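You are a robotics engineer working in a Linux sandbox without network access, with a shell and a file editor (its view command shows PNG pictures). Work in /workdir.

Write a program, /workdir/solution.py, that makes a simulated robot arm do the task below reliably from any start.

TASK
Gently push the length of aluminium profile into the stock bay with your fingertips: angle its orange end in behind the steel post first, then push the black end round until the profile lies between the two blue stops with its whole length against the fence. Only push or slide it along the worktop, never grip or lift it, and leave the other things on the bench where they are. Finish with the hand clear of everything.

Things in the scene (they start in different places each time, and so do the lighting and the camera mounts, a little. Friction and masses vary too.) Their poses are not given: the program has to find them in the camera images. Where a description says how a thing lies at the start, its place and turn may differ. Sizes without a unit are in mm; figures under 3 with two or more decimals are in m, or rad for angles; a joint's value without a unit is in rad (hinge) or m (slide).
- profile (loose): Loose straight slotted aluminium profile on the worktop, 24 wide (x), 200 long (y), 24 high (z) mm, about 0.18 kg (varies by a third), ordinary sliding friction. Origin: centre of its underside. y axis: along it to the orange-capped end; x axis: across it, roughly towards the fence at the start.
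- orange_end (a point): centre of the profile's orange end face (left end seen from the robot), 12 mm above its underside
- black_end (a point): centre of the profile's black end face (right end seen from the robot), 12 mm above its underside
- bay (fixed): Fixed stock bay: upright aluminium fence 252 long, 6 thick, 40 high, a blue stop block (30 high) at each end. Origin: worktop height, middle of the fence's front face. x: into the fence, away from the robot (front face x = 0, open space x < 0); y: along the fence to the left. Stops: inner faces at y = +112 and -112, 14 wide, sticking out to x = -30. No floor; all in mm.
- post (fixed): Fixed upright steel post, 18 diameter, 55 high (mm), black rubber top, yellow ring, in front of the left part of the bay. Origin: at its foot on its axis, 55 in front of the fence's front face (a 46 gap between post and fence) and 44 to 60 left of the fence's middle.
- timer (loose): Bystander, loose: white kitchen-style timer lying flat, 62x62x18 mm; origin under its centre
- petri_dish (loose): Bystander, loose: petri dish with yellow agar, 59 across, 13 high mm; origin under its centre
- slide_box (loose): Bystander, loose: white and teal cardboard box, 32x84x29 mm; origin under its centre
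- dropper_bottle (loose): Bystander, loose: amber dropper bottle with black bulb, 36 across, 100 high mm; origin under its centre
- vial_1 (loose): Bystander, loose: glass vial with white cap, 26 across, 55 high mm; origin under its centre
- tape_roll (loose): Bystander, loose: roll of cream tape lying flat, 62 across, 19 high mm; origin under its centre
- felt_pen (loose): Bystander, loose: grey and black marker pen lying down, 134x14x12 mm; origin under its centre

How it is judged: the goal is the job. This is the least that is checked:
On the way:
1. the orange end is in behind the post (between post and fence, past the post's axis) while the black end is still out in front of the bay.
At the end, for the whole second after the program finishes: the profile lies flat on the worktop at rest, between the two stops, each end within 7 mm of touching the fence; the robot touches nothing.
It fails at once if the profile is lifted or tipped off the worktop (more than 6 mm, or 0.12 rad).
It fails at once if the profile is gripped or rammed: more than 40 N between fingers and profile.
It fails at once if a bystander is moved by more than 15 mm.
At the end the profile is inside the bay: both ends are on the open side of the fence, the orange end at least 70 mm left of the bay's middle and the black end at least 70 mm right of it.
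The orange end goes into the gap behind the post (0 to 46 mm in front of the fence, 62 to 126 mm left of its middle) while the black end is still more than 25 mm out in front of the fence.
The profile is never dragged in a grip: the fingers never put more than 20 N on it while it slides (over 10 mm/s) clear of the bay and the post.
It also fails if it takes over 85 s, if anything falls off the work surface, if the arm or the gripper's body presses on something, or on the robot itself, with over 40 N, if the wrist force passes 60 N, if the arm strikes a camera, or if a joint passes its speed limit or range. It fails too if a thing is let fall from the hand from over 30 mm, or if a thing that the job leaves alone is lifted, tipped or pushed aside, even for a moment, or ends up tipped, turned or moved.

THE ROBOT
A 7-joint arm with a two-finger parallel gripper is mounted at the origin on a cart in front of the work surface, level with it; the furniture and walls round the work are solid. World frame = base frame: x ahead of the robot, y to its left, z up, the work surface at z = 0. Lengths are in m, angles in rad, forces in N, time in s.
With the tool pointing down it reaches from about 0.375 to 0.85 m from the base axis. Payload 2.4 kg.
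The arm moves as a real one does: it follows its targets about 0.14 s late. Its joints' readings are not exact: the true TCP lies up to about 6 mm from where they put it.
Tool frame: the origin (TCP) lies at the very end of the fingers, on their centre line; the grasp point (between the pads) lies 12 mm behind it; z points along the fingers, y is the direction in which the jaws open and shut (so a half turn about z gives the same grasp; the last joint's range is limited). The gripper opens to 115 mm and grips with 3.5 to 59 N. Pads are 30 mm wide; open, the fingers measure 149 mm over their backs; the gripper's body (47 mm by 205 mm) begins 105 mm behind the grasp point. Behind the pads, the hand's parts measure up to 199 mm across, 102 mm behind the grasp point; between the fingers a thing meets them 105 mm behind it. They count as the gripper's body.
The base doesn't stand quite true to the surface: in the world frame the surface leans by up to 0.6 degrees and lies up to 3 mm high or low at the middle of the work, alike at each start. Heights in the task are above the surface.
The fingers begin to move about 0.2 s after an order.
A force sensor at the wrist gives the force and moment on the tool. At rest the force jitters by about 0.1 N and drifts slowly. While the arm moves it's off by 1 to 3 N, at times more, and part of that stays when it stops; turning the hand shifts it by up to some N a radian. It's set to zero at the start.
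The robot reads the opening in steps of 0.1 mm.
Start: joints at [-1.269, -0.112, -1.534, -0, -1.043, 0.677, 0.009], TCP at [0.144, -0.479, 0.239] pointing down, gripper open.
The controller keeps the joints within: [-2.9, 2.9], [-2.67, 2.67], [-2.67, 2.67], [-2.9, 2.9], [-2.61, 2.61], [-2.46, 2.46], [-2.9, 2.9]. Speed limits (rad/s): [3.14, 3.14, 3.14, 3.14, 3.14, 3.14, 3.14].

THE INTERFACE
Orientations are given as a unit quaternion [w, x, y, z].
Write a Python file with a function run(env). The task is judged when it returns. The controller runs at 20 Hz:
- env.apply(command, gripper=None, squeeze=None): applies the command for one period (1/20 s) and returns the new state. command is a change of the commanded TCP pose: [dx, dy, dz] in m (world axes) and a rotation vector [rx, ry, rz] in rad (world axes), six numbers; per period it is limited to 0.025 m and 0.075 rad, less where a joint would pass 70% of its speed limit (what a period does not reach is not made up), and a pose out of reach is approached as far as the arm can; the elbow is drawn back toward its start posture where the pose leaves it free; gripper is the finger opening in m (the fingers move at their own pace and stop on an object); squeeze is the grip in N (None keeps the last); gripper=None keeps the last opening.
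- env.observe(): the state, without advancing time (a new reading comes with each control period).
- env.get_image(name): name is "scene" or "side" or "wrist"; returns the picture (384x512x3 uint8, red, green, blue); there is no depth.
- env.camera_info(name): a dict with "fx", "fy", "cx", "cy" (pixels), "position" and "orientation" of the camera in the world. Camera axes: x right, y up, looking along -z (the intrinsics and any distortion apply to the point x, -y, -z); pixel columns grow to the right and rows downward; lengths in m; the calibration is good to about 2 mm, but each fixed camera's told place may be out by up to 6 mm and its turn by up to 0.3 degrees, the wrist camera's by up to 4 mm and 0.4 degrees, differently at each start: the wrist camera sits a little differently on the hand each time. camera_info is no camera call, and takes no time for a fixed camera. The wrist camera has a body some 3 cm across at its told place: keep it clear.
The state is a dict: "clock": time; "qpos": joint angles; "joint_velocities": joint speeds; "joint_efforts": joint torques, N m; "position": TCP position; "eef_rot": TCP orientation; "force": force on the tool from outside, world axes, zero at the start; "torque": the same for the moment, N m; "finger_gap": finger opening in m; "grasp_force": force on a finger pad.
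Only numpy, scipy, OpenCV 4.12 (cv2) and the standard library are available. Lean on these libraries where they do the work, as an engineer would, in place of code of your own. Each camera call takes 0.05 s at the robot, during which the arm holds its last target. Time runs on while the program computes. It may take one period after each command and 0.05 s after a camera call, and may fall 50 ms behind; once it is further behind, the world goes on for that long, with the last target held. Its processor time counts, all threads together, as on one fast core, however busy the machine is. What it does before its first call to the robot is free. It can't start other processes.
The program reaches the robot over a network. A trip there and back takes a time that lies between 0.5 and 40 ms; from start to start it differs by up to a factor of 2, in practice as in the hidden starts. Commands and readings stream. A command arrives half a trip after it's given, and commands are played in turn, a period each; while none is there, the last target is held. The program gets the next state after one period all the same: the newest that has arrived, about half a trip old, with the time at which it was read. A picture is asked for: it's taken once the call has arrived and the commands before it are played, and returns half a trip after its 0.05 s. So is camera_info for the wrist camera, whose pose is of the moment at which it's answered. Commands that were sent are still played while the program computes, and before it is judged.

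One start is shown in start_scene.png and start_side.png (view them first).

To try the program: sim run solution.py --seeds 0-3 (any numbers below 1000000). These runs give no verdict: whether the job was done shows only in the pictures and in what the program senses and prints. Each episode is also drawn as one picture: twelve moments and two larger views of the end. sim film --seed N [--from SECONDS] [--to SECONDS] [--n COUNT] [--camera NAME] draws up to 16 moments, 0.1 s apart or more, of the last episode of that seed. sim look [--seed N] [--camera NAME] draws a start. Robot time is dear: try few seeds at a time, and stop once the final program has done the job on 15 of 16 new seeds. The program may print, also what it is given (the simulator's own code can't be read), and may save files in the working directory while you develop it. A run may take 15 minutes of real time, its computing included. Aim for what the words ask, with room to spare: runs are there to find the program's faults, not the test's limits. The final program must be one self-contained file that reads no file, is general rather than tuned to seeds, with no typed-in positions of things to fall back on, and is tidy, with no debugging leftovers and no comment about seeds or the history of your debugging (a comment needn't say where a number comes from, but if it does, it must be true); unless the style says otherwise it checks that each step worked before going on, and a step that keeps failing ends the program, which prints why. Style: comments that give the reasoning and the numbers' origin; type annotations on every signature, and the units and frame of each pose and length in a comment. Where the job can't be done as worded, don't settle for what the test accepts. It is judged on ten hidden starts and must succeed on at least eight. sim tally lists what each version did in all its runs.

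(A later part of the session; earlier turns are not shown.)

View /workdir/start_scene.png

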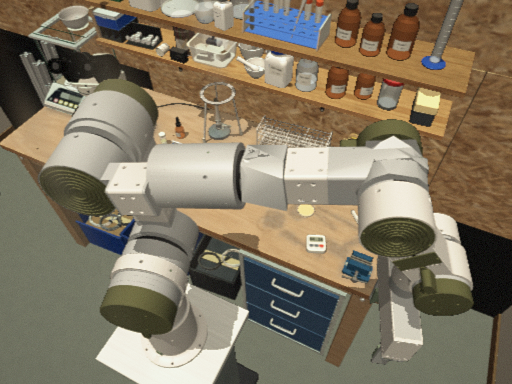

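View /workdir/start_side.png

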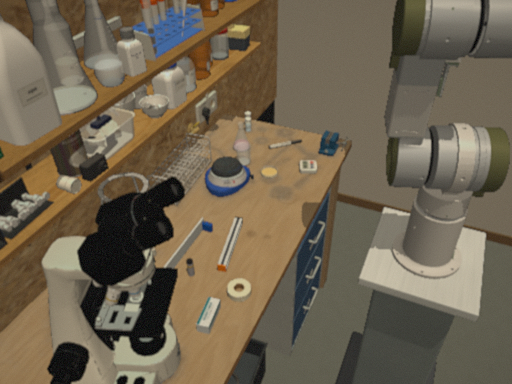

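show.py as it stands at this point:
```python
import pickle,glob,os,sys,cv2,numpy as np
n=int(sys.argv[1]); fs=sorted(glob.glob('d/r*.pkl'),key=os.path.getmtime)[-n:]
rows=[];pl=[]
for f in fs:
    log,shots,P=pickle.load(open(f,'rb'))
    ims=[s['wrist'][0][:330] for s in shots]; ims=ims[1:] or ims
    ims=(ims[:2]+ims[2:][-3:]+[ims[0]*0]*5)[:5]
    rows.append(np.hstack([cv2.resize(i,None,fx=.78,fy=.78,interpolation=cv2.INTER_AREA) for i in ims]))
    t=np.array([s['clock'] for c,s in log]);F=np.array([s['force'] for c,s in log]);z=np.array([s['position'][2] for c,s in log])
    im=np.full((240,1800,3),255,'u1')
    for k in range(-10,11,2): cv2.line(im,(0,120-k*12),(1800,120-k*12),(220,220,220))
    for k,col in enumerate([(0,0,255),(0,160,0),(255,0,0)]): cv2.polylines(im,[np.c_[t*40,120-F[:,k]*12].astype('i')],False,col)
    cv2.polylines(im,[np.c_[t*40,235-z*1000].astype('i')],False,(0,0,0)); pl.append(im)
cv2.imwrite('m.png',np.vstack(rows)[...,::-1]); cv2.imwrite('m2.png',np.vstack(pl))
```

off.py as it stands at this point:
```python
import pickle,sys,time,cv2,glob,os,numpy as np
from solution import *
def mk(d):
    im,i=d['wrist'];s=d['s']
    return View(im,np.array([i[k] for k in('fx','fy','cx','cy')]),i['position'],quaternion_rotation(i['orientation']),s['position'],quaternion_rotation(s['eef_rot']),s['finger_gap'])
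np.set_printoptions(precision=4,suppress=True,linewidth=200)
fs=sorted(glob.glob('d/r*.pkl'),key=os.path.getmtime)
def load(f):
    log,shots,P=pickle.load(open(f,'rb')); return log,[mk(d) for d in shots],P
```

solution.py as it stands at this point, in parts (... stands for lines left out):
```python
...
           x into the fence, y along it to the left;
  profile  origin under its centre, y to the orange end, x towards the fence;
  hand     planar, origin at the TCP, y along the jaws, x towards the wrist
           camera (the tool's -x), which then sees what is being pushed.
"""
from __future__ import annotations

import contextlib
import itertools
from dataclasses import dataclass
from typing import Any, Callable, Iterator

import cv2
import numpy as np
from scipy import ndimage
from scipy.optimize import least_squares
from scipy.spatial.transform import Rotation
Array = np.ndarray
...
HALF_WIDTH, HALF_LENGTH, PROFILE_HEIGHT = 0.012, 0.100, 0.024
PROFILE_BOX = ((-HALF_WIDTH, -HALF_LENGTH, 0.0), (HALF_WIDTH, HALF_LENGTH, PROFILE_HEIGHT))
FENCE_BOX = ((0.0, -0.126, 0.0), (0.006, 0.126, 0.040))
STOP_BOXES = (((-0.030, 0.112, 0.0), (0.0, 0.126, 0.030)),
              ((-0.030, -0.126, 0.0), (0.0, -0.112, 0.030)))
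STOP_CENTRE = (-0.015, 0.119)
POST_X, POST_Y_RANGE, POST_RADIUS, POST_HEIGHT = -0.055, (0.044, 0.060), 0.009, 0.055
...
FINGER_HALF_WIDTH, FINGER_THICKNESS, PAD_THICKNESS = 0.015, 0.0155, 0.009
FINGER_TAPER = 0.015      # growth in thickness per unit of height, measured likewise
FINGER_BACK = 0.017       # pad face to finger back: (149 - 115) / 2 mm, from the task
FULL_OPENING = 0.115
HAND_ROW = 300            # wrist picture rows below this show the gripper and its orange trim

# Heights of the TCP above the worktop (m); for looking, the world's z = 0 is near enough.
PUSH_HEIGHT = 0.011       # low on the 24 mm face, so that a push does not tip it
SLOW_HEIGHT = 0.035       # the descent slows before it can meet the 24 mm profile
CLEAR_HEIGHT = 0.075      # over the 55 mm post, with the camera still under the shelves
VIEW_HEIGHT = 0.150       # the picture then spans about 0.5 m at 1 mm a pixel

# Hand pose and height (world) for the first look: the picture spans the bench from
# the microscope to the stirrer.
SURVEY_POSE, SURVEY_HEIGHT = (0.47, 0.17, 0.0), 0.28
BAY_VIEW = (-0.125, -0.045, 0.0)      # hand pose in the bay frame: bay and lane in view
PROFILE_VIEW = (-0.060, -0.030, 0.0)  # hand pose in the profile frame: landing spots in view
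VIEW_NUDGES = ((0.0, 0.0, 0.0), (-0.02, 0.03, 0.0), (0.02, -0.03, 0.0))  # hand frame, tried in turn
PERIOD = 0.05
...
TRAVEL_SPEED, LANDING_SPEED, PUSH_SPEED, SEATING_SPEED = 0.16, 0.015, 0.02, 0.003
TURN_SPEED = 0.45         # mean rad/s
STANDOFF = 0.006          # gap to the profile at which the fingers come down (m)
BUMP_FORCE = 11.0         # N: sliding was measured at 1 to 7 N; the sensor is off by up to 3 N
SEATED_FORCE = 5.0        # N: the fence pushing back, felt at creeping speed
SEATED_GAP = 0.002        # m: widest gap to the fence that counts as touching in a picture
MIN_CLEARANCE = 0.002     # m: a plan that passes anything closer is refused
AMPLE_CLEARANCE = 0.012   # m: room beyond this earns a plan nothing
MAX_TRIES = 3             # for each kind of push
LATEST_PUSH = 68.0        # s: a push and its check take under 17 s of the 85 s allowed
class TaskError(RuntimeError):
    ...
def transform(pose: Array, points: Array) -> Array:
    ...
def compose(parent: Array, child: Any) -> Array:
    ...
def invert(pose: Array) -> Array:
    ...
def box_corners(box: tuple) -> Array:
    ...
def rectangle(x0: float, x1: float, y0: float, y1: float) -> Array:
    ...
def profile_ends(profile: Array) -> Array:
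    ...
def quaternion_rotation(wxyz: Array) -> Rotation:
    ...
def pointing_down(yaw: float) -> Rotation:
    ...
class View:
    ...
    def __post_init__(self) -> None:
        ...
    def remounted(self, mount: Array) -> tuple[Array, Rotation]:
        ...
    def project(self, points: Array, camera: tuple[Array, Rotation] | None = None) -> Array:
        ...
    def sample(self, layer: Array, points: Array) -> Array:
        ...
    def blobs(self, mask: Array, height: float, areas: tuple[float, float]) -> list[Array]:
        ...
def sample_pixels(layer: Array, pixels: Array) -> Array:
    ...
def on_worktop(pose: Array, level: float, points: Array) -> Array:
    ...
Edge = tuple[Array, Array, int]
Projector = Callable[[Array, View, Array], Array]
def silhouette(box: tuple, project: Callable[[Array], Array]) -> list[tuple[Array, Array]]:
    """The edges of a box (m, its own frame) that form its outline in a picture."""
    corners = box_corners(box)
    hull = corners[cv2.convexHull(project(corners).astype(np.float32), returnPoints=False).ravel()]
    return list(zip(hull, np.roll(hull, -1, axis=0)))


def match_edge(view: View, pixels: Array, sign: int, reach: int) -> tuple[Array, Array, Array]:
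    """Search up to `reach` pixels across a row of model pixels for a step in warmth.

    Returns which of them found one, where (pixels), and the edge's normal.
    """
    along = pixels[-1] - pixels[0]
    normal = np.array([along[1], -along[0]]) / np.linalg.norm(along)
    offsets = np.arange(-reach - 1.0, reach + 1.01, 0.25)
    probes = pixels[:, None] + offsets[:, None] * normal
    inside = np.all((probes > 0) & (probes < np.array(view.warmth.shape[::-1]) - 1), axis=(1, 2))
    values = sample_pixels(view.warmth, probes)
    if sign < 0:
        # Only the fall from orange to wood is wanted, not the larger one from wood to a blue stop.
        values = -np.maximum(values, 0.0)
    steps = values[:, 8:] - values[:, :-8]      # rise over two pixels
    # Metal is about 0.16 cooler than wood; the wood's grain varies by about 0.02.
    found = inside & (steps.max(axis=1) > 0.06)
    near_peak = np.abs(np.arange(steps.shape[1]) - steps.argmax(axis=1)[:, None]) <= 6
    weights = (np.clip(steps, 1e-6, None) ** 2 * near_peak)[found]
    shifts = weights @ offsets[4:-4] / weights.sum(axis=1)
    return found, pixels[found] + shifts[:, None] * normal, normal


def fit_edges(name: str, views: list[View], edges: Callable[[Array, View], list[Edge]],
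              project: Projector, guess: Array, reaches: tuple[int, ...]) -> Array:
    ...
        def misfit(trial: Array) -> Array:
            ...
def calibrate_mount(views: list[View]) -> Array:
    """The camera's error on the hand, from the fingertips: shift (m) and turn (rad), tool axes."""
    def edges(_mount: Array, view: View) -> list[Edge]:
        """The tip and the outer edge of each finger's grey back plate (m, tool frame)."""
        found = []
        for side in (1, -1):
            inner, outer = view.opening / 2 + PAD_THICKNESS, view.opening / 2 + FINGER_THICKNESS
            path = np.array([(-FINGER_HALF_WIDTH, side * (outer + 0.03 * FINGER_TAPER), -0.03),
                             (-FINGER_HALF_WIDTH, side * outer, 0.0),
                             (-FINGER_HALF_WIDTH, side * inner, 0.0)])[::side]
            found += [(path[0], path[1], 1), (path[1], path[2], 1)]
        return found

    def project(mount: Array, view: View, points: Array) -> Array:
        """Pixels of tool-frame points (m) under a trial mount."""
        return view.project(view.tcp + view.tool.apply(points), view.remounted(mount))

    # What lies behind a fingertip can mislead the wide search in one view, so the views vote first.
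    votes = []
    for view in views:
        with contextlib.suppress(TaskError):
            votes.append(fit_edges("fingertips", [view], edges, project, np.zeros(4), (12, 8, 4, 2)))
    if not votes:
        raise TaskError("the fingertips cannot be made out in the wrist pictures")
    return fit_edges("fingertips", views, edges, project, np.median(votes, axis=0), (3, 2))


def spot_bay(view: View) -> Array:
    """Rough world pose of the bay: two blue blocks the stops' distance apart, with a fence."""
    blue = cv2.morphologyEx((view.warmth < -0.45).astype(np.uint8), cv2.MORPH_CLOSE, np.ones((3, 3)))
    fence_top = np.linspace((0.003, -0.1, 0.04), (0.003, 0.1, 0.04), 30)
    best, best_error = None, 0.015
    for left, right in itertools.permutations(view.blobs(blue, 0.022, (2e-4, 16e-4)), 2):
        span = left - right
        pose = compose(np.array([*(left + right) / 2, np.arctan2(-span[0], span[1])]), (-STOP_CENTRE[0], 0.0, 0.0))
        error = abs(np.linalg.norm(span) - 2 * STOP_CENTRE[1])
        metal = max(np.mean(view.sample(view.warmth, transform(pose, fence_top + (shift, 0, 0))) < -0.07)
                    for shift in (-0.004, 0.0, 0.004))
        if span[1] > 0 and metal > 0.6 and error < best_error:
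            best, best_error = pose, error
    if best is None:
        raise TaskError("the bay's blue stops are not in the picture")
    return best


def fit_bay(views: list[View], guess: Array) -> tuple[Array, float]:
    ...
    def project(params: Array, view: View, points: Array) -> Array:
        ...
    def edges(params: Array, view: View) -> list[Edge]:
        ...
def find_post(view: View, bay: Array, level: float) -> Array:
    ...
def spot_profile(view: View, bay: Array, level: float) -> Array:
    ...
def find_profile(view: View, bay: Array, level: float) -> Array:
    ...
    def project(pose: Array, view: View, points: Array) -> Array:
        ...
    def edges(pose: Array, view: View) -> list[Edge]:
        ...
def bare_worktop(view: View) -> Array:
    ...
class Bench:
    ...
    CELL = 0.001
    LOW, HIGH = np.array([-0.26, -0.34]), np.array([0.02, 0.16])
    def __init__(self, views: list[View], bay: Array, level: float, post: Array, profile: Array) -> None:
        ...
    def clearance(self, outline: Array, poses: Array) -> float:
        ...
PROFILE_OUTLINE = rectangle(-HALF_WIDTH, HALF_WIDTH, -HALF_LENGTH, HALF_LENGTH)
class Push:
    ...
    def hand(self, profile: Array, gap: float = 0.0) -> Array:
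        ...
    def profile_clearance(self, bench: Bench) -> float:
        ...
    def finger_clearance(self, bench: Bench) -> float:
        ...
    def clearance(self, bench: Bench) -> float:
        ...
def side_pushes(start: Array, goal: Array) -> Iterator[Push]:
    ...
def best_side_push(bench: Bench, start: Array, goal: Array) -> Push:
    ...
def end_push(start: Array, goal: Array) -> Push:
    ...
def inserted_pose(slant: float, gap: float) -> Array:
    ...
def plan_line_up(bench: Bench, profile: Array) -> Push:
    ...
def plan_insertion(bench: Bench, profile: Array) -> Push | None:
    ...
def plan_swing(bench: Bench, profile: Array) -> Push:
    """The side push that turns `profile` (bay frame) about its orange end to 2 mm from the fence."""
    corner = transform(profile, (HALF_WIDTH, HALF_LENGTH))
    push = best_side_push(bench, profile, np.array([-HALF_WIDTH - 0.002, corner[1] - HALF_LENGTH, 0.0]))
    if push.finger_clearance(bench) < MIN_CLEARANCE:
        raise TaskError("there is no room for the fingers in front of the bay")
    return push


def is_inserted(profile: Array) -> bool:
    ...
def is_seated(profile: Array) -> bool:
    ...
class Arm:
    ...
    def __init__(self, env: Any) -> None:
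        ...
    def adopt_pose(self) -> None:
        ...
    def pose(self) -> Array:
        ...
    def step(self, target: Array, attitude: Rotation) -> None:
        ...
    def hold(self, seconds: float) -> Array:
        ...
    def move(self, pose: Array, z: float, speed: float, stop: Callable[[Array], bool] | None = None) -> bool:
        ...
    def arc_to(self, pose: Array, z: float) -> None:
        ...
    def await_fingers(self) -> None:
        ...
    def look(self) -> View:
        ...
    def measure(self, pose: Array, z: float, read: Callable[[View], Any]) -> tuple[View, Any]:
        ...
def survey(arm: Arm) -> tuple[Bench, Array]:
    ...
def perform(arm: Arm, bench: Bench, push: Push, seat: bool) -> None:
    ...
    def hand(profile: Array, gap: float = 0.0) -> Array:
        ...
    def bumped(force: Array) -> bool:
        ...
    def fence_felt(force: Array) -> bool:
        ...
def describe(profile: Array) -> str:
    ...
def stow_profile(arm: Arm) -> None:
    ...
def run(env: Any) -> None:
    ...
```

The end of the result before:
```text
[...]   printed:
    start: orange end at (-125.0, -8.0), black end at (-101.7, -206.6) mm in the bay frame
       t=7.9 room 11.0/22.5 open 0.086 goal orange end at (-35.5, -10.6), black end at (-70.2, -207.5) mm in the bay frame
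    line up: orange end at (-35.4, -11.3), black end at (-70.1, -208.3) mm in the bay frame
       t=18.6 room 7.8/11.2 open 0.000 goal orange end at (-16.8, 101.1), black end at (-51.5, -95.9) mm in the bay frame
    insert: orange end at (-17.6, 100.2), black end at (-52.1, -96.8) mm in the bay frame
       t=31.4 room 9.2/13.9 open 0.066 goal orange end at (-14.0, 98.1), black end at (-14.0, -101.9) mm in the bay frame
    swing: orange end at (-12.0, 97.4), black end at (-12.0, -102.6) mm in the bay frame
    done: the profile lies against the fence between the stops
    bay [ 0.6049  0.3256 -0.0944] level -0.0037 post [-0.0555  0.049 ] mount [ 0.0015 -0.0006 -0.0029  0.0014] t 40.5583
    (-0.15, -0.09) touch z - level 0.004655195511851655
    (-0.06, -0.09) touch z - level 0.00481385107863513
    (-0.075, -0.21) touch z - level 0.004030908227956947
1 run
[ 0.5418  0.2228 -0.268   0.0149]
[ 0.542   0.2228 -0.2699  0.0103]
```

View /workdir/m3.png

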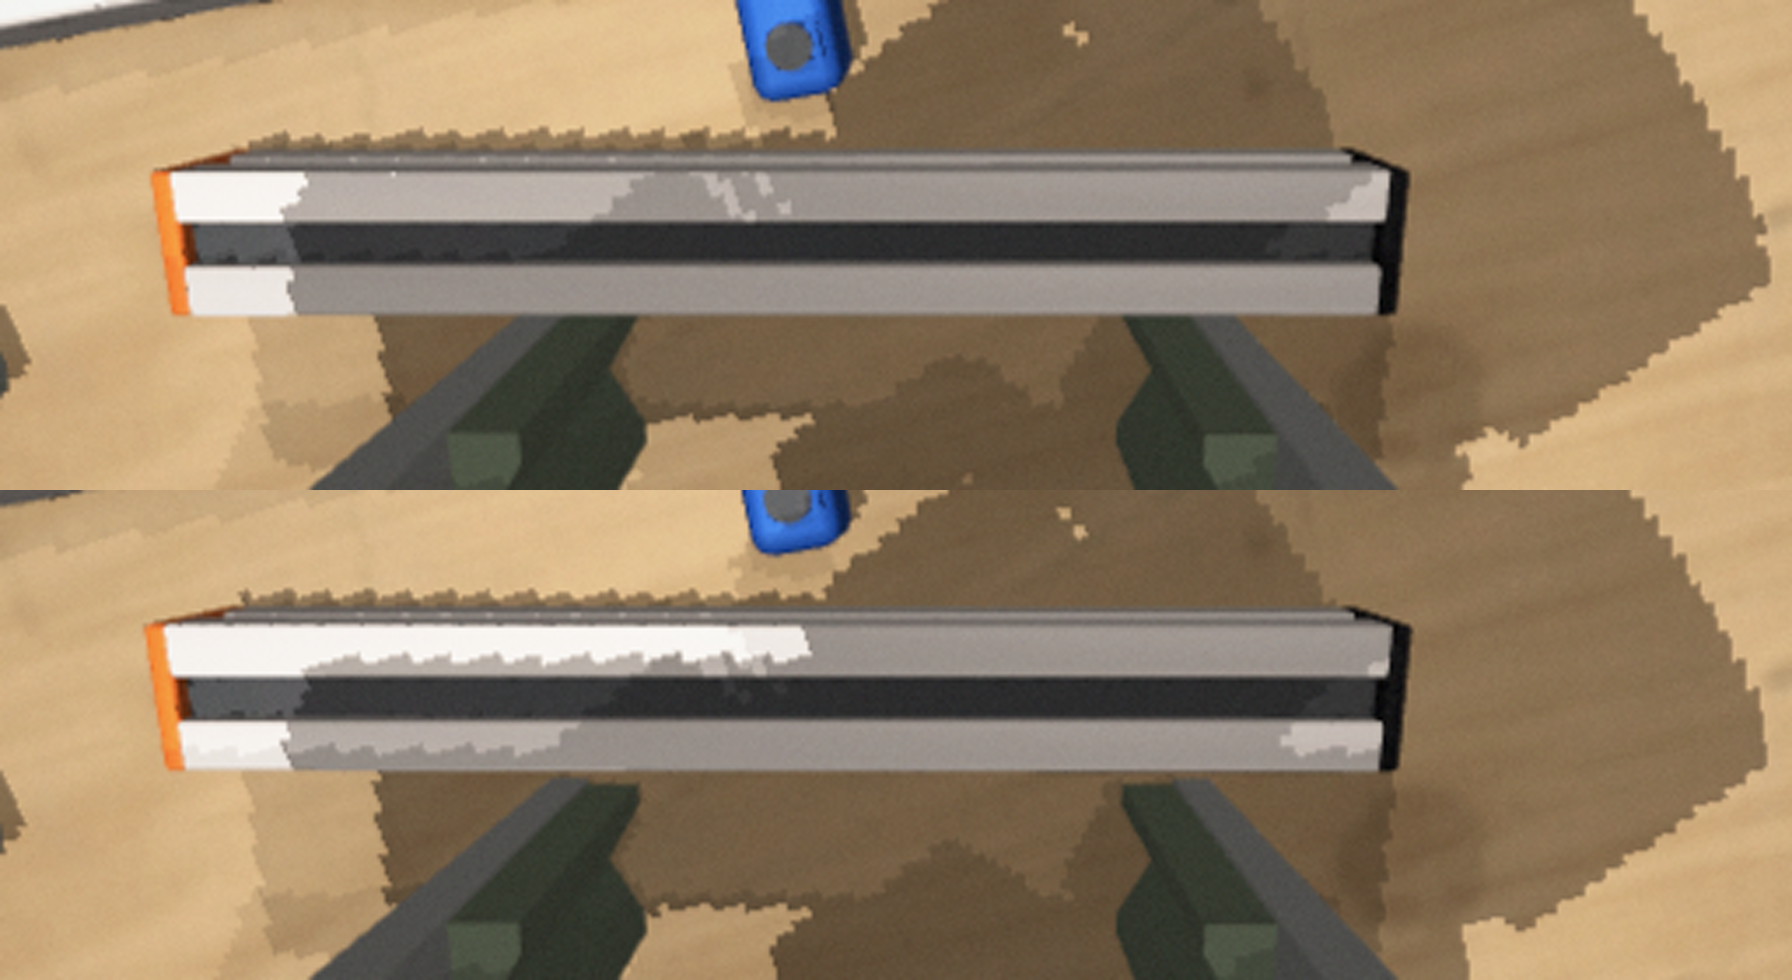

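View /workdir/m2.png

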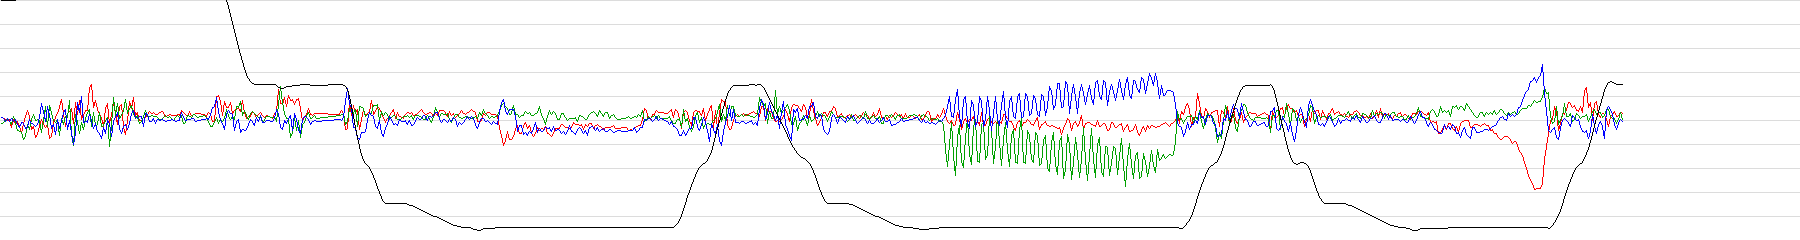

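```bash
cd /workdir; python3 - <<'E'
s=open('solution.py').read()
a='''PUSH_HEIGHT = 0.011       # low on the 24 mm face, so that a push does not tip it
'''
assert a in s
s=s.replace(a,'''# The fingers reach the worktop about 4 mm sooner than the camera predicts (measured
# by touch), so the tips push some 8 mm up: low enough not to tip the profile.
PUSH_HEIGHT = 0.012
''')
s=s.replace("    BAY_VIEW","    BAY_VIEW")
open('solution.py','w').write(s)
E
sed -n 36,85p solution.py; sed -n '/^class Arm/,$p' solution.py; awk 'length>120' solution.py; wc -l solution.py; sim run solution.py --seeds 1000-1003
```

```text
# Sizes from the task (m). Boxes are (low corner, high corner) in the thing's frame.
HALF_WIDTH, HALF_LENGTH, PROFILE_HEIGHT = 0.012, 0.100, 0.024
PROFILE_BOX = ((-HALF_WIDTH, -HALF_LENGTH, 0.0), (HALF_WIDTH, HALF_LENGTH, PROFILE_HEIGHT))
FENCE_BOX = ((0.0, -0.126, 0.0), (0.006, 0.126, 0.040))
STOP_BOXES = (((-0.030, 0.112, 0.0), (0.0, 0.126, 0.030)),
              ((-0.030, -0.126, 0.0), (0.0, -0.112, 0.030)))
STOP_CENTRE = (-0.015, 0.119)
POST_X, POST_Y_RANGE, POST_RADIUS, POST_HEIGHT = -0.055, (0.044, 0.060), 0.009, 0.055

# Fingertip (m, hand frame). The width is the task's; the thicknesses of the whole
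# tip and of its pad were measured in wrist pictures.
FINGER_HALF_WIDTH, FINGER_THICKNESS, PAD_THICKNESS = 0.015, 0.0155, 0.009
FINGER_TAPER = 0.015      # growth in thickness per unit of height, measured likewise
FINGER_BACK = 0.017       # pad face to finger back: (149 - 115) / 2 mm, from the task
FULL_OPENING = 0.115
HAND_ROW = 300            # wrist picture rows below this show the gripper and its orange trim

# Heights of the TCP above the worktop (m); for looking, the world's z = 0 is near enough.
# The fingers reach the worktop about 4 mm sooner than the camera predicts (measured
# by touch), so the tips push some 8 mm up: low enough not to tip the profile.
PUSH_HEIGHT = 0.012
SLOW_HEIGHT = 0.035       # the descent slows before it can meet the 24 mm profile
CLEAR_HEIGHT = 0.075      # over the 55 mm post, with the camera still under the shelves
VIEW_HEIGHT = 0.150       # the picture then spans about 0.5 m at 1 mm a pixel

# Hand pose and height (world) for the first look: the picture spans the bench from
# the microscope to the stirrer.
SURVEY_POSE, SURVEY_HEIGHT = (0.47, 0.17, 0.0), 0.28
BAY_VIEW = (-0.125, -0.045, 0.0)      # hand pose in the bay frame: bay and lane in view
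PROFILE_VIEW = (-0.060, -0.030, 0.0)  # hand pose in the profile frame: landing spots in view
VIEW_NUDGES = ((0.0, 0.0, 0.0), (-0.02, 0.03, 0.0), (0.02, -0.03, 0.0))  # hand frame, tried in turn

PERIOD = 0.05
# Mean speeds (m/s). The arm runs on for about 0.2 s after a force is felt, so every
# move that may end in a contact is slow.
TRAVEL_SPEED, LANDING_SPEED, PUSH_SPEED, SEATING_SPEED = 0.16, 0.015, 0.02, 0.003
TURN_SPEED = 0.45         # mean rad/s
STANDOFF = 0.006          # gap to the profile at which the fingers come down (m)
BUMP_FORCE = 11.0         # N: sliding was measured at 1 to 7 N; the sensor is off by up to 3 N
SEATED_FORCE = 5.0        # N: the fence pushing back, felt at creeping speed
SEATED_GAP = 0.002        # m: widest gap to the fence that counts as touching in a picture
MIN_CLEARANCE = 0.002     # m: a plan that passes anything closer is refused
AMPLE_CLEARANCE = 0.012   # m: room beyond this earns a plan nothing
MAX_TRIES = 3             # for each kind of push
LATEST_PUSH = 68.0        # s: a push and its check take under 17 s of the 85 s allowed


class TaskError(RuntimeError):
    """A step cannot be done, or did not work."""

class Arm:
    """Smooth, force-guarded moves with the tool pointing down; all poses in the world."""

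    def __init__(self, env: Any) -> None:
        self.env = env
        self.state = env.observe()
        self.opening = FULL_OPENING
        self.mount = np.zeros(4)
        self.adopt_pose()

    def adopt_pose(self) -> None:
        """Take the measured pose as the commanded one, which it equals once the arm is at rest."""
        self.target = np.array(self.state["position"])
        self.attitude = quaternion_rotation(self.state["eef_rot"])

    def pose(self) -> Array:
        """The commanded planar pose of the hand (world)."""
        ahead = self.attitude.apply([-1.0, 0.0, 0.0])
        return np.array([*self.target[:2], np.arctan2(ahead[1], ahead[0])])

    def step(self, target: Array, attitude: Rotation) -> None:
        """Command this TCP position (m) and orientation for one period."""
        command = np.concatenate([target - self.target, (attitude * self.attitude.inv()).as_rotvec()])
        self.state = self.env.apply(command, gripper=self.opening)
        self.target, self.attitude = target, attitude

    def hold(self, seconds: float) -> Array:
        """Stand still; returns the mean force (N, world) of the last 0.15 s."""
        forces = []
        for _ in range(round(seconds / PERIOD)):
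            self.step(self.target, self.attitude)
            forces.append(self.state["force"])
        return np.mean(forces[-3:], axis=0)

    def move(self, pose: Array, z: float, speed: float, stop: Callable[[Array], bool] | None = None) -> bool:
        """Go straight to a planar hand pose at height z (m); False if `stop(force)` cut it short."""
        start, attitude = self.target, self.attitude
        shift = np.array([*pose[:2], z]) - start
        turn = (pointing_down(pose[2]) * attitude.inv()).as_rotvec()
        seconds = max(np.linalg.norm(shift) / speed, np.linalg.norm(turn) / TURN_SPEED, 0.3)
        # The speed ramps up and down over a third of the move, or 0.4 s if that is less.
        count = int(np.ceil(seconds / PERIOD))
        ticks = np.arange(1, count + 1)
        pace = np.minimum(np.minimum(ticks, ticks[::-1]), min(count / 3, 0.4 / PERIOD))
        force = np.array(self.state["force"])
        for share in np.cumsum(pace) / pace.sum():
            self.step(start + share * shift, Rotation.from_rotvec(share * turn) * attitude)
            force = (force + self.state["force"]) / 2
            if stop is not None and stop(force):
                return False
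        return True

    def arc_to(self, pose: Array, z: float) -> None:
        """Go round the base to a planar hand pose at height z (m); a line would pass too near it."""
        start, end = (np.array([np.hypot(x, y), np.arctan2(y, x), height])
                      for x, y, height in (self.target, (*pose[:2], z)))
        attitude = self.attitude
        turn = (pointing_down(pose[2]) * attitude.inv()).as_rotvec()
        count = int(max(abs(end[1] - start[1]) / TURN_SPEED, 1.0) / PERIOD)
        for share in (1 - np.cos(np.linspace(0.0, np.pi, count))) / 2:
            radius, bearing, height = start + share * (end - start)
            self.step(np.array([radius * np.cos(bearing), radius * np.sin(bearing), height]),
                      Rotation.from_rotvec(share * turn) * attitude)
        self.hold(0.6)
        self.adopt_pose()

    def await_fingers(self) -> None:
        """Wait until the fingers have reached the ordered opening."""
        for _ in range(60):
            if abs(self.state["finger_gap"] - self.opening) < 0.0015:
                return
            self.hold(PERIOD)
        raise TaskError("the fingers did not reach their opening")

    def look(self) -> View:
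        """Come to rest (the arm lags by 0.14 s) and take a wrist picture."""
        self.hold(0.45)
        image, info = self.env.get_image("wrist"), self.env.camera_info("wrist")
        view = View(image, np.array([info[key] for key in ("fx", "fy", "cx", "cy")]),
                    np.array(info["position"]), quaternion_rotation(info["orientation"]),
                    np.array(self.state["position"]), quaternion_rotation(self.state["eef_rot"]),
                    self.state["finger_gap"])
        view.position, view.rotation = view.remounted(self.mount)
        return view

    def measure(self, pose: Array, z: float, read: Callable[[View], Any]) -> tuple[View, Any]:
        """Look from a planar hand pose at height z (m) and `read` the picture; returns both.

        If it cannot be read, a finger or a shadow may be to blame, so the hand shifts a little.
        """
        for nudge in VIEW_NUDGES:
            self.move(compose(pose, nudge), z, TRAVEL_SPEED)
            view = self.look()
            try:
                return view, read(view)
            except TaskError as error:
                reason = error
        raise TaskError(f"{reason} (from {len(VIEW_NUDGES)} viewpoints)")


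# ---------------------------------------------------------------- the job

def survey(arm: Arm) -> tuple[Bench, Array]:
    """Measure the bench from three views; returns it and the profile's pose (bay frame)."""
    arm.arc_to(np.array(SURVEY_POSE), SURVEY_HEIGHT)
    overview, (rough_bay, rough_profile) = arm.measure(
        np.array(SURVEY_POSE), SURVEY_HEIGHT, lambda view: (spot_bay(view), spot_profile(view, spot_bay(view), 0.0)))
    bay_view, _ = arm.measure(compose(rough_bay, BAY_VIEW), VIEW_HEIGHT, spot_bay)
    profile_view, _ = arm.measure(compose(rough_profile, PROFILE_VIEW), VIEW_HEIGHT,
                                  lambda view: spot_profile(view, rough_bay, 0.0))

    views = [overview, bay_view, profile_view]
    arm.mount = calibrate_mount(views)
    for view in views:
        view.position, view.rotation = view.remounted(arm.mount)
    bay, level = fit_bay([bay_view], spot_bay(bay_view))
    profile = find_profile(profile_view, bay, level)
    return Bench(views, bay, level, find_post(bay_view, bay, level), profile), profile


def perform(arm: Arm, bench: Bench, push: Push, seat: bool) -> None:
    """Come down beside the profile, push it (with `seat`, until the fence is felt) and rise again."""
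    def hand(profile: Array, gap: float = 0.0) -> Array:
        """World pose of the hand, `gap` (m) short of a profile at this pose (bay frame)."""
        return compose(bench.bay, push.hand(profile, gap))

    def bumped(force: Array) -> bool:
        """Whether the force (N, world) is more than sliding the profile can explain."""
        return bool(np.linalg.norm(force - rest_force) > BUMP_FORCE)

    def fence_felt(force: Array) -> bool:
        """Whether the force (N, world) pushes the hand back out of the bay."""
        return bool((rest_force - force)[:2] @ (np.cos(bench.bay[2]), np.sin(bench.bay[2])) > SEATED_FORCE)

    low, landing = bench.level + PUSH_HEIGHT, hand(push.start, STANDOFF)
    arm.opening = push.opening
    arm.move(landing, bench.level + CLEAR_HEIGHT, TRAVEL_SPEED)
    arm.await_fingers()
    arm.move(landing, bench.level + SLOW_HEIGHT, TRAVEL_SPEED / 2)
    rest_force = arm.hold(0.35)
    if not arm.move(landing, low, LANDING_SPEED, bumped):
        print("  the fingers met something on the way down")
    else:
        if not (arm.move(hand(push.start), low, PUSH_SPEED / 2, bumped)
                and arm.move(hand(push.goal), low, PUSH_SPEED, bumped)):
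            print("  the push met resistance and was cut short")
        elif not seat:
            arm.hold(0.2)
        # The goal is 2 mm short of the fence; creep up to 5 mm past where the fence should be.
        elif arm.move(hand(push.goal, -0.007), low, SEATING_SPEED, fence_felt):
            print("  the fence was not felt")
        # Step off the profile first, so that rising cannot lift it.
        arm.move(compose(arm.pose(), STANDOFF * push.backwards), low, PUSH_SPEED)
    arm.move(arm.pose(), bench.level + CLEAR_HEIGHT, TRAVEL_SPEED / 2)


def describe(profile: Array) -> str:
    """The places of the profile's ends, for the log."""
    orange, black = profile_ends(profile) * 1000
    return (f"orange end at ({orange[0]:.1f}, {orange[1]:.1f}), "
            f"black end at ({black[0]:.1f}, {black[1]:.1f}) mm in the bay frame")


def stow_profile(arm: Arm) -> None:
    """Choose each push from where the profile is seen to lie, until it is seated."""
    bench, profile = survey(arm)
    print(f"start: {describe(profile)}")
    tries = {"line up": 0, "insert": 0, "swing": 0}
    while not is_seated(profile):
        if is_inserted(profile):
            name, push = "swing", plan_swing(bench, profile)
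        elif (push := plan_insertion(bench, profile)) is not None:
            name = "insert"
        else:
            name, push = "line up", plan_line_up(bench, profile)
        tries[name] += 1
        if tries[name] > MAX_TRIES:
            raise TaskError(f"'{name}' has not worked in {MAX_TRIES} tries")
        if arm.state["clock"] > LATEST_PUSH:
            raise TaskError(f"no time is left for '{name}'")
        perform(arm, bench, push, seat=name == "swing")
        # Always the bay's own viewpoint, so that camera errors cancel between bay and profile.
        _, profile = arm.measure(compose(bench.bay, BAY_VIEW), VIEW_HEIGHT,
                                 lambda view: find_profile(view, bench.bay, bench.level))
        print(f"{name}: {describe(profile)}")


def run(env: Any) -> None:
    """Do the job; on failure say why, with the hand left raised."""
    try:
        stow_profile(Arm(env))
        print("done: the profile lies against the fence between the stops")
    except TaskError as error:
        print(f"gave up: {error}")
763 solution.py
seed 1000: ran (38.68 s, 0.42 s of it while the program computed)
  peaks (forces smoothed over 0.04 s; joint_speed as a share of its limit): {'wrist_N': 7.12, 'joint_speed': 0.23}
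  printed:
    start: orange end at (-102.1, 15.9), black end at (-122.2, -183.1) mm in the bay frame
    line up: orange end at (-31.5, 4.9), black end at (-65.9, -192.1) mm in the bay frame
    insert: orange end at (-15.6, 101.4), black end at (-49.6, -95.7) mm in the bay frame
    swing: orange end at (-12.4, 98.2), black end at (-12.6, -101.8) mm in the bay frame
    done: the profile lies against the fence between the stops
seed 1001: ran (40.65 s, 0.33 s of it while the program computed)
  peaks (forces smoothed over 0.04 s; joint_speed as a share of its limit): {'wrist_N': 7.5, 'joint_speed': 0.24}
  printed:
    start: orange end at (-140.9, -8.8), black end at (-102.6, -205.1) mm in the bay frame
    line up: orange end at (-35.8, -9.2), black end at (-70.1, -206.3) mm in the bay frame
    insert: orange end at (-16.7, 101.3), black end at (-50.8, -95.8) mm in the bay frame
    swing: orange end at (-12.4, 98.5), black end at (-12.8, -101.5) mm in the bay frame
    done: the profile lies against the fence between the stops
seed 1002: ran (58.19 s, 0.39 s of it while the program computed)
  peaks (forces smoothed over 0.04 s; joint_speed as a share of its limit): {'wrist_N': 7.5, 'joint_speed': 0.23}
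  printed:
    start: orange end at (-99.6, 1.0), black end at (-111.9, -198.6) mm in the bay frame
    line up: orange end at (-38.6, -6.9), black end at (-70.1, -204.4) mm in the bay frame
    insert: orange end at (-22.9, 101.5), black end at (-50.3, -96.6) mm in the bay frame
    swing: orange end at (-15.6, 100.5), black end at (-12.3, -99.5) mm in the bay frame
    swing: orange end at (-15.5, 100.5), black end at (-12.3, -99.4) mm in the bay frame
    swing: orange end at (-15.5, 100.5), black end at (-12.4, -99.5) mm in the bay frame
    gave up: 'swing' has not worked in 3 tries
seed 1003: ran (39.19 s, 0.46 s of it while the program computed)
  peaks (forces smoothed over 0.04 s; joint_speed as a share of its limit): {'wrist_N': 7.49, 'joint_speed': 0.23}
  printed:
    start: orange end at (-86.4, 9.8), black end at (-114.7, -188.2) mm in the bay frame
    line up: orange end at (-33.3, -1.0), black end at (-68.6, -197.9) mm in the bay frame
    insert: orange end at (-15.6, 101.8), black end at (-51.8, -94.9) mm in the bay frame
    swing: orange end at (-12.2, 98.5), black end at (-12.5, -101.5) mm in the bay frame
    done: the profile lies against the fence between the stops
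seed 1000 drawn, picture: /workdir/pics/film_21_1000.png
seed 1001 drawn, picture: /workdir/pics/film_21_1001.png
seed 1002 drawn, picture: /workdir/pics/film_21_1002.png
seed 1003 drawn, picture: /workdir/pics/film_21_1003.png
4 run
```

```bash
cd /workdir; cat solution.py rec.py > dev.py; echo "TOUCH=0; MAX_TRIES=1" >> dev.py; sim run dev.py --seeds 1002 | grep -v drawn; python3 show.py 1
python3 - <<'E'
from off import *
log,V,P=load(fs[-1]); m=calibrate_mount(V[:3])
for v in V:
    try: print(calibrate_mount([v]))
    except TaskError as e: print(e)
for v in V: v.position,v.rotation=v.remounted(m)
for v in V:
    try: print(spot_bay(v),fit_bay([v],spot_bay(v)))
    except TaskError as e: print(e)
b,lv=fit_bay([V[1]],spot_bay(V[1]));a=[]
for v in (V[1],V[-1]):
  for base in (v.image,np.dstack([np.clip(v.warmth*400+160,0,255).astype('u1')]*3)):
    p=compose(b,find_profile(v,b,lv))
    im=cv2.resize(base,None,fx=5,fy=5,interpolation=cv2.INTER_CUBIC)
    for pose,box in ((p,PROFILE_BOX),(b,STOP_BOXES[0]),(b,STOP_BOXES[1]),(b,FENCE_BOX)):
        for u in v.project(on_worktop(pose,lv,box_corners(box))): cv2.circle(im,tuple(((u+.5)*5).astype(int).tolist()),3,(0,255,0),-1)
    a.append(im[100:480,200:1900])
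cv2.imwrite('m3.png',np.vstack(a)[...,::-1])
E
```

View /workdir/m3.png

View /workdir/m.png

```text
seed 1002: ran (40.39 s, 0.22 s of it while the program computed)
  peaks (forces smoothed over 0.04 s; joint_speed as a share of its limit): {'wrist_N': 7.47, 'joint_speed': 0.23}
  printed:
    start: orange end at (-99.6, 1.0), black end at (-111.9, -198.6) mm in the bay frame
       t=7.5 room 11.4/48.4 open 0.096 goal orange end at (-34.8, -6.7), black end at (-69.5, -203.6) mm in the bay frame
    line up: orange end at (-38.7, -6.9), black end at (-70.1, -204.4) mm in the bay frame
       t=16.6 room 7.6/7.3 open 0.000 goal orange end at (-16.9, 100.9), black end at (-48.3, -96.6) mm in the bay frame
    insert: orange end at (-22.9, 101.5), black end at (-50.3, -96.6) mm in the bay frame
       t=29.2 room 6.6/17.4 open 0.066 goal orange end at (-14.0, 99.9), black end at (-14.0, -100.1) mm in the bay frame
    swing: orange end at (-15.7, 100.5), black end at (-12.3, -99.4) mm in the bay frame
    gave up: 'swing' has not worked in 1 tries
    bay [ 0.5684  0.2354 -0.0106] level -0.0076 post [-0.0555  0.052 ] mount [ 0.0021 -0.0002  0.0065 -0.0181] t 38.9917
1 run
[ 0.0009  0.0084 -0.0095 -0.0662]
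[ 0.002  -0.0002  0.0066 -0.019 ]
[-0.0001 -0.0001  0.0032  0.0014]
[-0.0001 -0.0002  0.0027  0.001 ]
[-0.0006  0.0003  0.0019 -0.0101]
[-0.0004  0.0002  0.0023 -0.0023]
[ 0.5665  0.2337 -0.009 ] (array([ 0.5665,  0.2354, -0.0096]), -0.007155217792526579)
[ 0.5675  0.2336 -0.0098] (array([ 0.5684,  0.2354, -0.0106]), -0.0075718140782346875)
the bay's blue stops are not in the picture
[ 0.568   0.2338 -0.009 ] (array([ 0.5688,  0.2356, -0.0105]), -0.007121271878318064)
[ 0.5677  0.2336 -0.0095] (array([ 0.5686,  0.2355, -0.01  ]), -0.00738153365678155)
[ 0.5676  0.2335 -0.009 ] (array([ 0.5687,  0.2354, -0.0095]), -0.00754523265506905)
```

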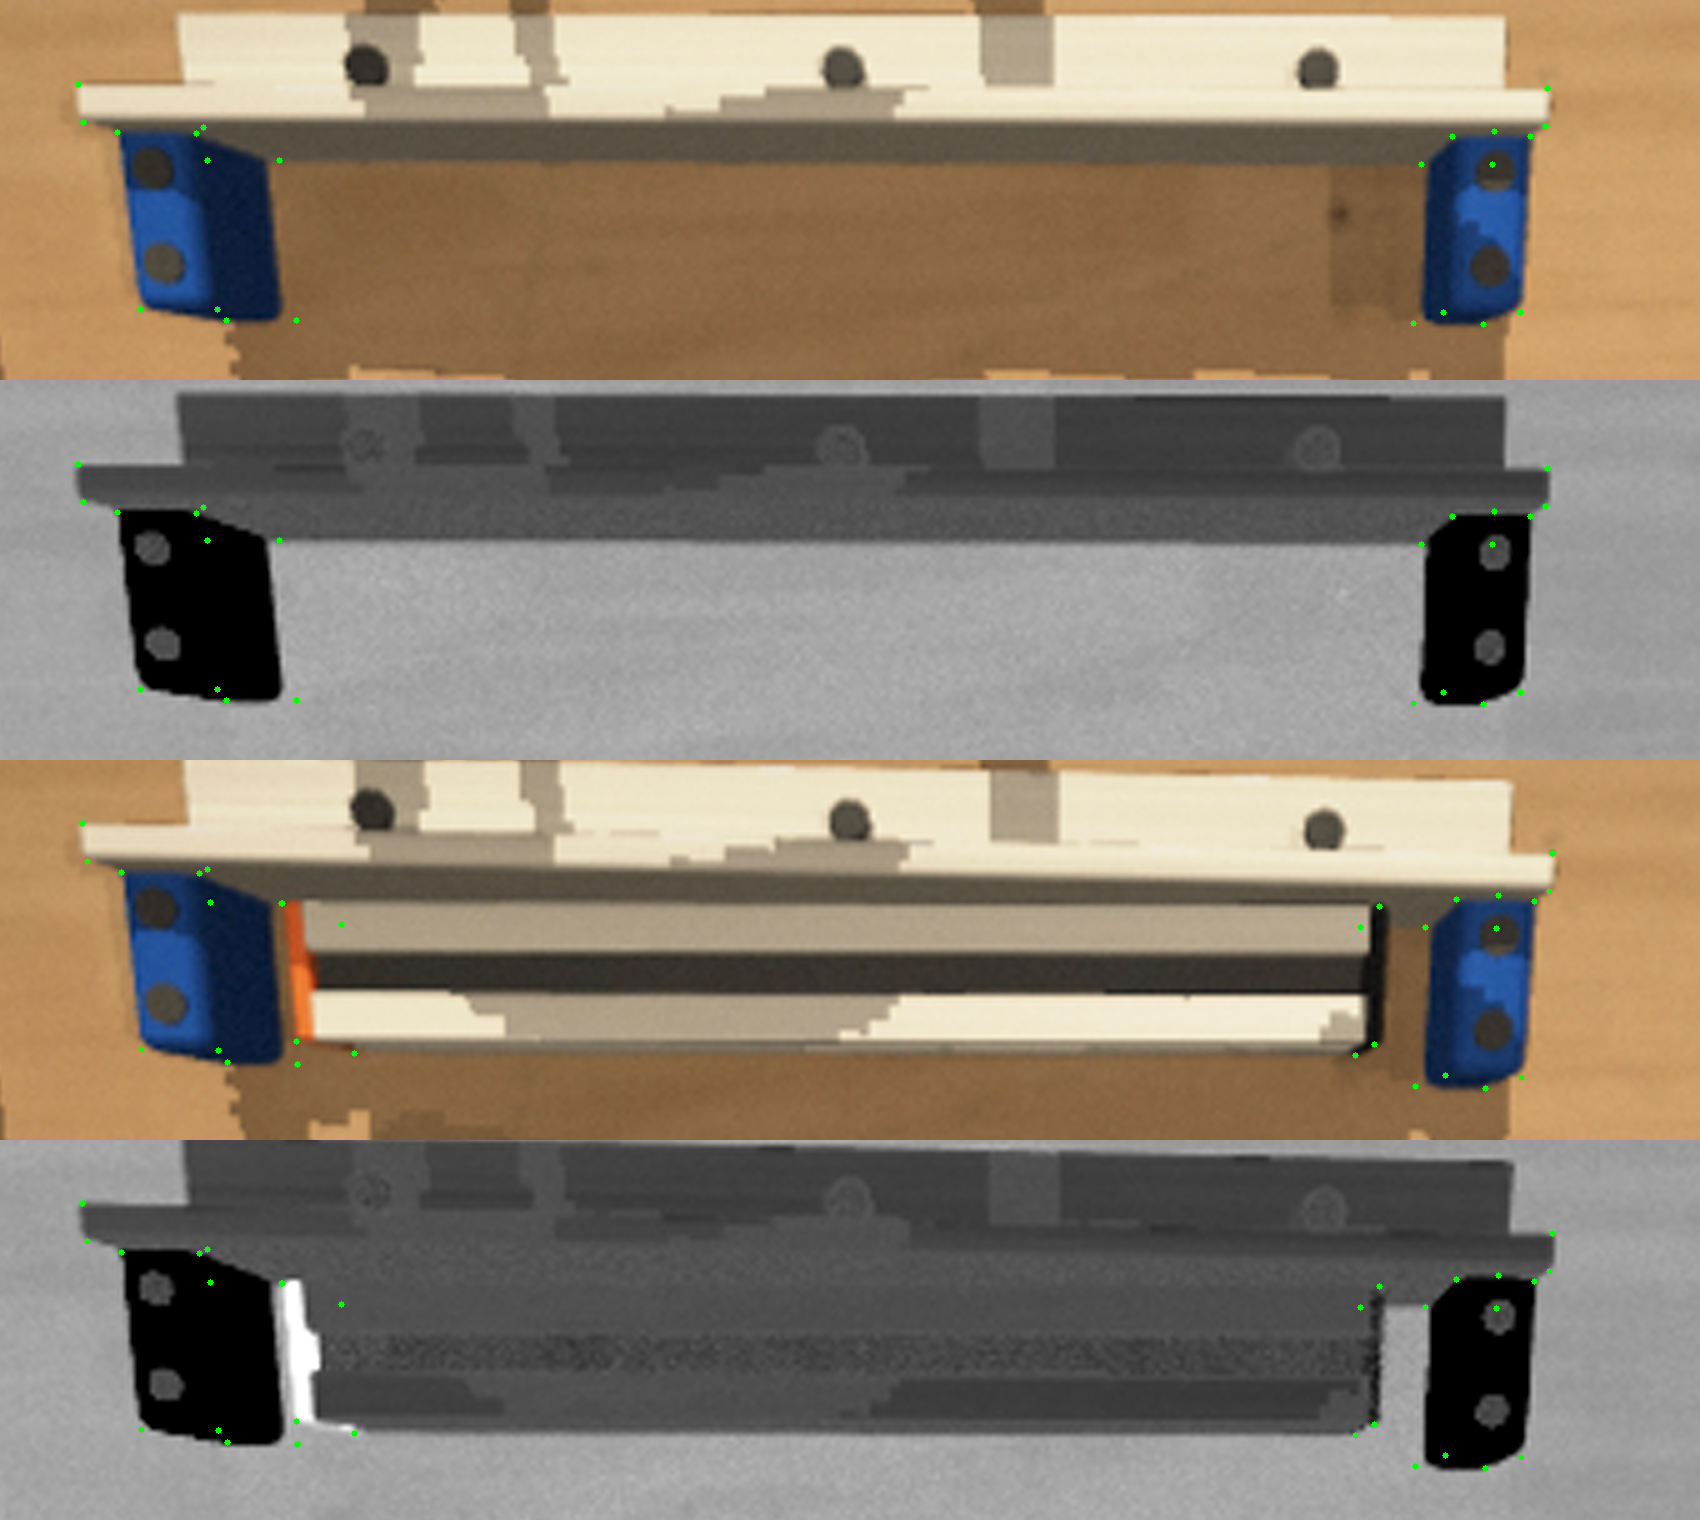

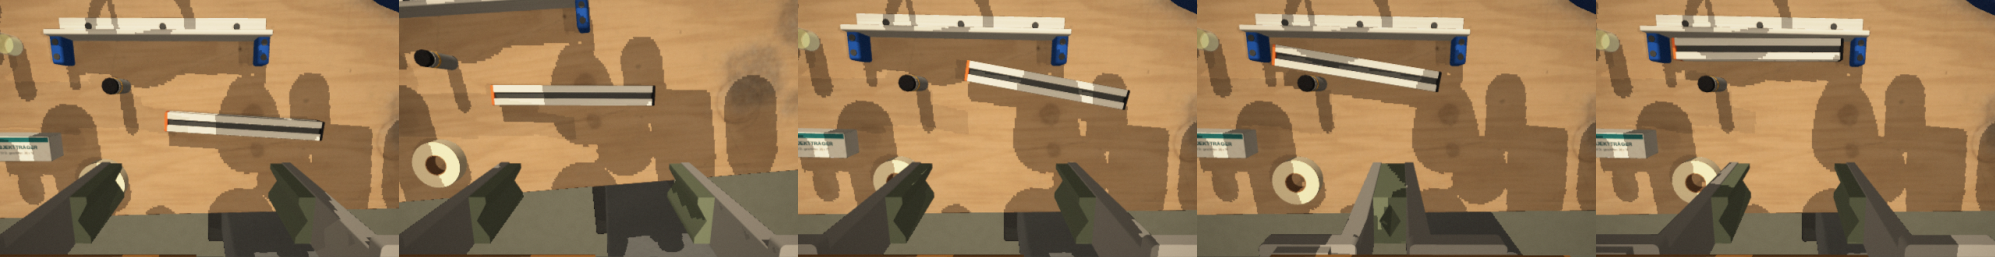

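```bash
cd /workdir; python3 - <<'E'
s=open('solution.py').read()
def rep(a,b):
    global s
    assert s.count(a)==1,a
    s=s.replace(a,b)
a=s.index("    # What lies behind a fingertip");b=s.index("def spot_bay")
s=s[:a]+'''    # A thing behind a fingertip could mislead a local search, so first try every shift that
    # the task allows (4 mm, and 0.4 degrees at 0.2 m) against both fingers in all views.
    across, along = np.linspace(-0.006, 0.006, 21), np.linspace(-0.0045, 0.0045, 7)
    shifts = np.array(list(itertools.product(across, across, along)))
    support = np.zeros(len(shifts))
    for view in views:
        for start, end, _ in edges(np.zeros(4), view):
            points = view.tcp + view.tool.apply(np.linspace(start, end, 10)[1:-1])
            normal = edge_normal(view.project(points))
            pixels = view.project(points - view.tool.apply(shifts)[:, None])
            steps = sample_pixels(view.warmth, pixels + normal) - sample_pixels(view.warmth, pixels - normal)
            support += np.clip(steps, 0.0, 0.15).sum(axis=1)
    return fit_edges("fingertips", views, edges, project, np.append(shifts[support.argmax()], 0.0), (2, 2))


'''+s[b:]
rep("import contextlib\n","")
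rep('''def match_edge(''','''def edge_normal(pixels: Array) -> Array:
    """Outward unit normal of a row of pixels that runs clockwise round a thing."""
    along = pixels[-1] - pixels[0]
    return np.array([along[1], -along[0]]) / np.linalg.norm(along)


def match_edge(''')
rep('''    along = pixels[-1] - pixels[0]
    normal = np.array([along[1], -along[0]]) / np.linalg.norm(along)
    offsets''','''    normal = edge_normal(pixels)
    offsets''')
rep('''    """The side push that turns `profile` (bay frame) about its orange end to 2 mm from the fence."""
    corner = transform(profile, (HALF_WIDTH, HALF_LENGTH))
    push = best_side_push(bench, profile, np.array([-HALF_WIDTH - 0.002, corner[1] - HALF_LENGTH, 0.0]))
''','''    """The side push that turns `profile` (bay frame) about its orange end to just short of the fence."""
    corner = transform(profile, (HALF_WIDTH, HALF_LENGTH))
    # One degree of slant is kept, so that the finger near the middle is the one that presses
    # the profile home. From there it closes both ends; the outer finger would close only its own.
    goal = compose(np.array([-0.002, corner[1], -np.radians(1.0)]), (-HALF_WIDTH, -HALF_LENGTH, 0.0))
    push = best_side_push(bench, profile, goal)
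''')
rep('''        # The goal is 2 mm short of the fence; creep up to 5 mm past where the fence should be.
        elif arm.move(hand(push.goal, -0.007)''','''        # The goal leaves the profile's middle about 4 mm from the fence; allow as much again.
        elif arm.move(hand(push.goal, -0.008)''')
open('solution.py','w').write(s)
E
python3 - <<'E'
from off import *
import solution as S
for f in fs:
    log,V,P=load(f)
    if len(V)<3: continue
    t=time.time();m=calibrate_mount(V[:3]);t=time.time()-t
    def tr(vs):
        try: return calibrate_mount(vs)
        except TaskError: return None
    print(f[-10:],m,round(t,2),'later',tr(V[3:]) if len(V)>3 else '','first2',tr(V[:2]))
    for v in V: v.position,v.rotation=v.remounted(m)
    v=V[1];b,lv=fit_bay([v],spot_bay(v))
    def project(q,view,pts):
        pts=pts.copy(); st=pts[:,0]<0
        if st.any() or True:
            y=np.abs(pts[:,1]); pts[:,1]-=np.where(y>.11,np.sign(pts[:,1])*(y-.119)/.007*q[4],0); pts[:,0]+=pts[:,0]/-.03*q[5]
        return view.project(on_worktop(q[:3],q[3],pts))
    def edges(q,view): return [(a,b,1) for box in (FENCE_BOX,*STOP_BOXES) for a,b in silhouette(box,lambda p:project(q,view,p)) if a[0]+b[0]<0 or (box is FENCE_BOX and a[0]==b[0]==0 and a[1]!=b[1])]
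    q=fit_edges('b',[v],edges,project,np.r_[b,lv,0,0],(5,4,2)); print('      level',round(lv,4),'with inset',q-np.r_[b,0,0,0])
E
```

```text
256606.pkl [-0.0017 -0.0031 -0.0005  0.0024] 0.1 later [-0.0014 -0.003   0.      0.0013] first2 [-0.0017 -0.003  -0.0006  0.0024]
      level -0.0027 with inset [-0.0003 -0.0002  0.0006 -0.0009  0.0008  0.0005]
257521.pkl [-0.0023  0.0004 -0.0001  0.0066] 0.06 later [-0.0022  0.0003  0.0004  0.0081] first2 [-0.0022  0.0002  0.0003  0.0073]
      level -0.0023 with inset [-0.0005 -0.0001  0.0003  0.0004  0.0012  0.0004]
378930.pkl [-0.0019  0.0007 -0.0003  0.0005] 0.06 later [-0.0016  0.0006  0.0001  0.0006] first2 [-0.0019  0.0006 -0.0002  0.001 ]
      level -0.0024 with inset [-0.0003 -0.0002  0.0004 -0.0006  0.0008  0.0004]
379166.pkl [ 0.0019  0.0033 -0.0004 -0.004 ] 0.06 later [ 0.0021  0.0031 -0.0003 -0.0042] first2 [ 0.0018  0.0033 -0.0006 -0.0039]
      level -0.0037 with inset [-0.0005 -0.0002  0.0005 -0.001   0.0011  0.0005]
381421.pkl [-0.0014 -0.003  -0.0006  0.0039] 0.1 later [-0.0015 -0.0029 -0.0008  0.0014] first2 [-0.0015 -0.0031 -0.0008  0.0038]
      level -0.0023 with inset [-0.0005 -0.0002  0.0002  0.0005  0.0012  0.0004]
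390943.pkl [-0.0024 -0.0003  0.0009  0.007 ] 0.09 later [-0.0021 -0.0004  0.0008  0.007 ] first2 [-0.0023 -0.0004  0.0008  0.0071]
      level -0.0023 with inset [-0.0005 -0.0002  0.0002  0.0001  0.001   0.0005]
619298.pkl [-0.0025 -0.0002 -0.0035  0.0082] 0.11 later [-0.0022  0.0002 -0.0019  0.0052] first2 [-0.0024 -0.0003 -0.0033  0.0085]
      level -0.003 with inset [-0.0005 -0.0003  0.0002 -0.0002  0.0011  0.0005]
623558.pkl [-0.002  -0.0001 -0.0021  0.0009] 0.06 later [-0.0021 -0.0004 -0.0022  0.0008] first2 [-0.002  -0.0004 -0.0023  0.0015]
      level -0.0027 with inset [-0.0005 -0.0002  0.0005 -0.      0.0012  0.0004]
626958.pkl [-0.0027 -0.0007 -0.004   0.0014] 0.1 later [-0.0026 -0.0007 -0.0042  0.0007] first2 [-0.0027 -0.001  -0.0039  0.0025]
      level -0.0028 with inset [-0.0005 -0.0001  0.0005 -0.0004  0.001   0.0006]
627620.pkl [ 0.0015 -0.0006 -0.0029  0.0015] 0.1 later [ 0.0016 -0.0004 -0.0032 -0.0012] first2 [ 0.0015 -0.0007 -0.003   0.0015]
      level -0.0038 with inset [-0.0005 -0.0002  0.0001 -0.0009  0.0012  0.0004]
631561.pkl [-0.0007 -0.0021  0.0008  0.0005] 0.11 later  first2 [-0.0008 -0.0021  0.0007  0.0011]
      level -0.0019 with inset [-0.0005 -0.0001  0.0003  0.0005  0.001   0.0005]
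762161.pkl [ 0.0015 -0.0006 -0.0029  0.0015] 0.11 later [ 0.0014 -0.0007 -0.0036  0.0028] first2 [ 0.0015 -0.0007 -0.003   0.0015]
      level -0.0038 with inset [-0.0005 -0.0002  0.0001 -0.0009  0.0012  0.0004]
958646.pkl [-0.0002 -0.0002  0.0031  0.0014] 0.09 later [-0.0002 -0.0003  0.0026  0.0013] first2 [-0.     -0.0005  0.0035  0.0016]
      level -0.0042 with inset [-0.0005 -0.0002  0.0005 -0.0016  0.0011  0.0006]
```

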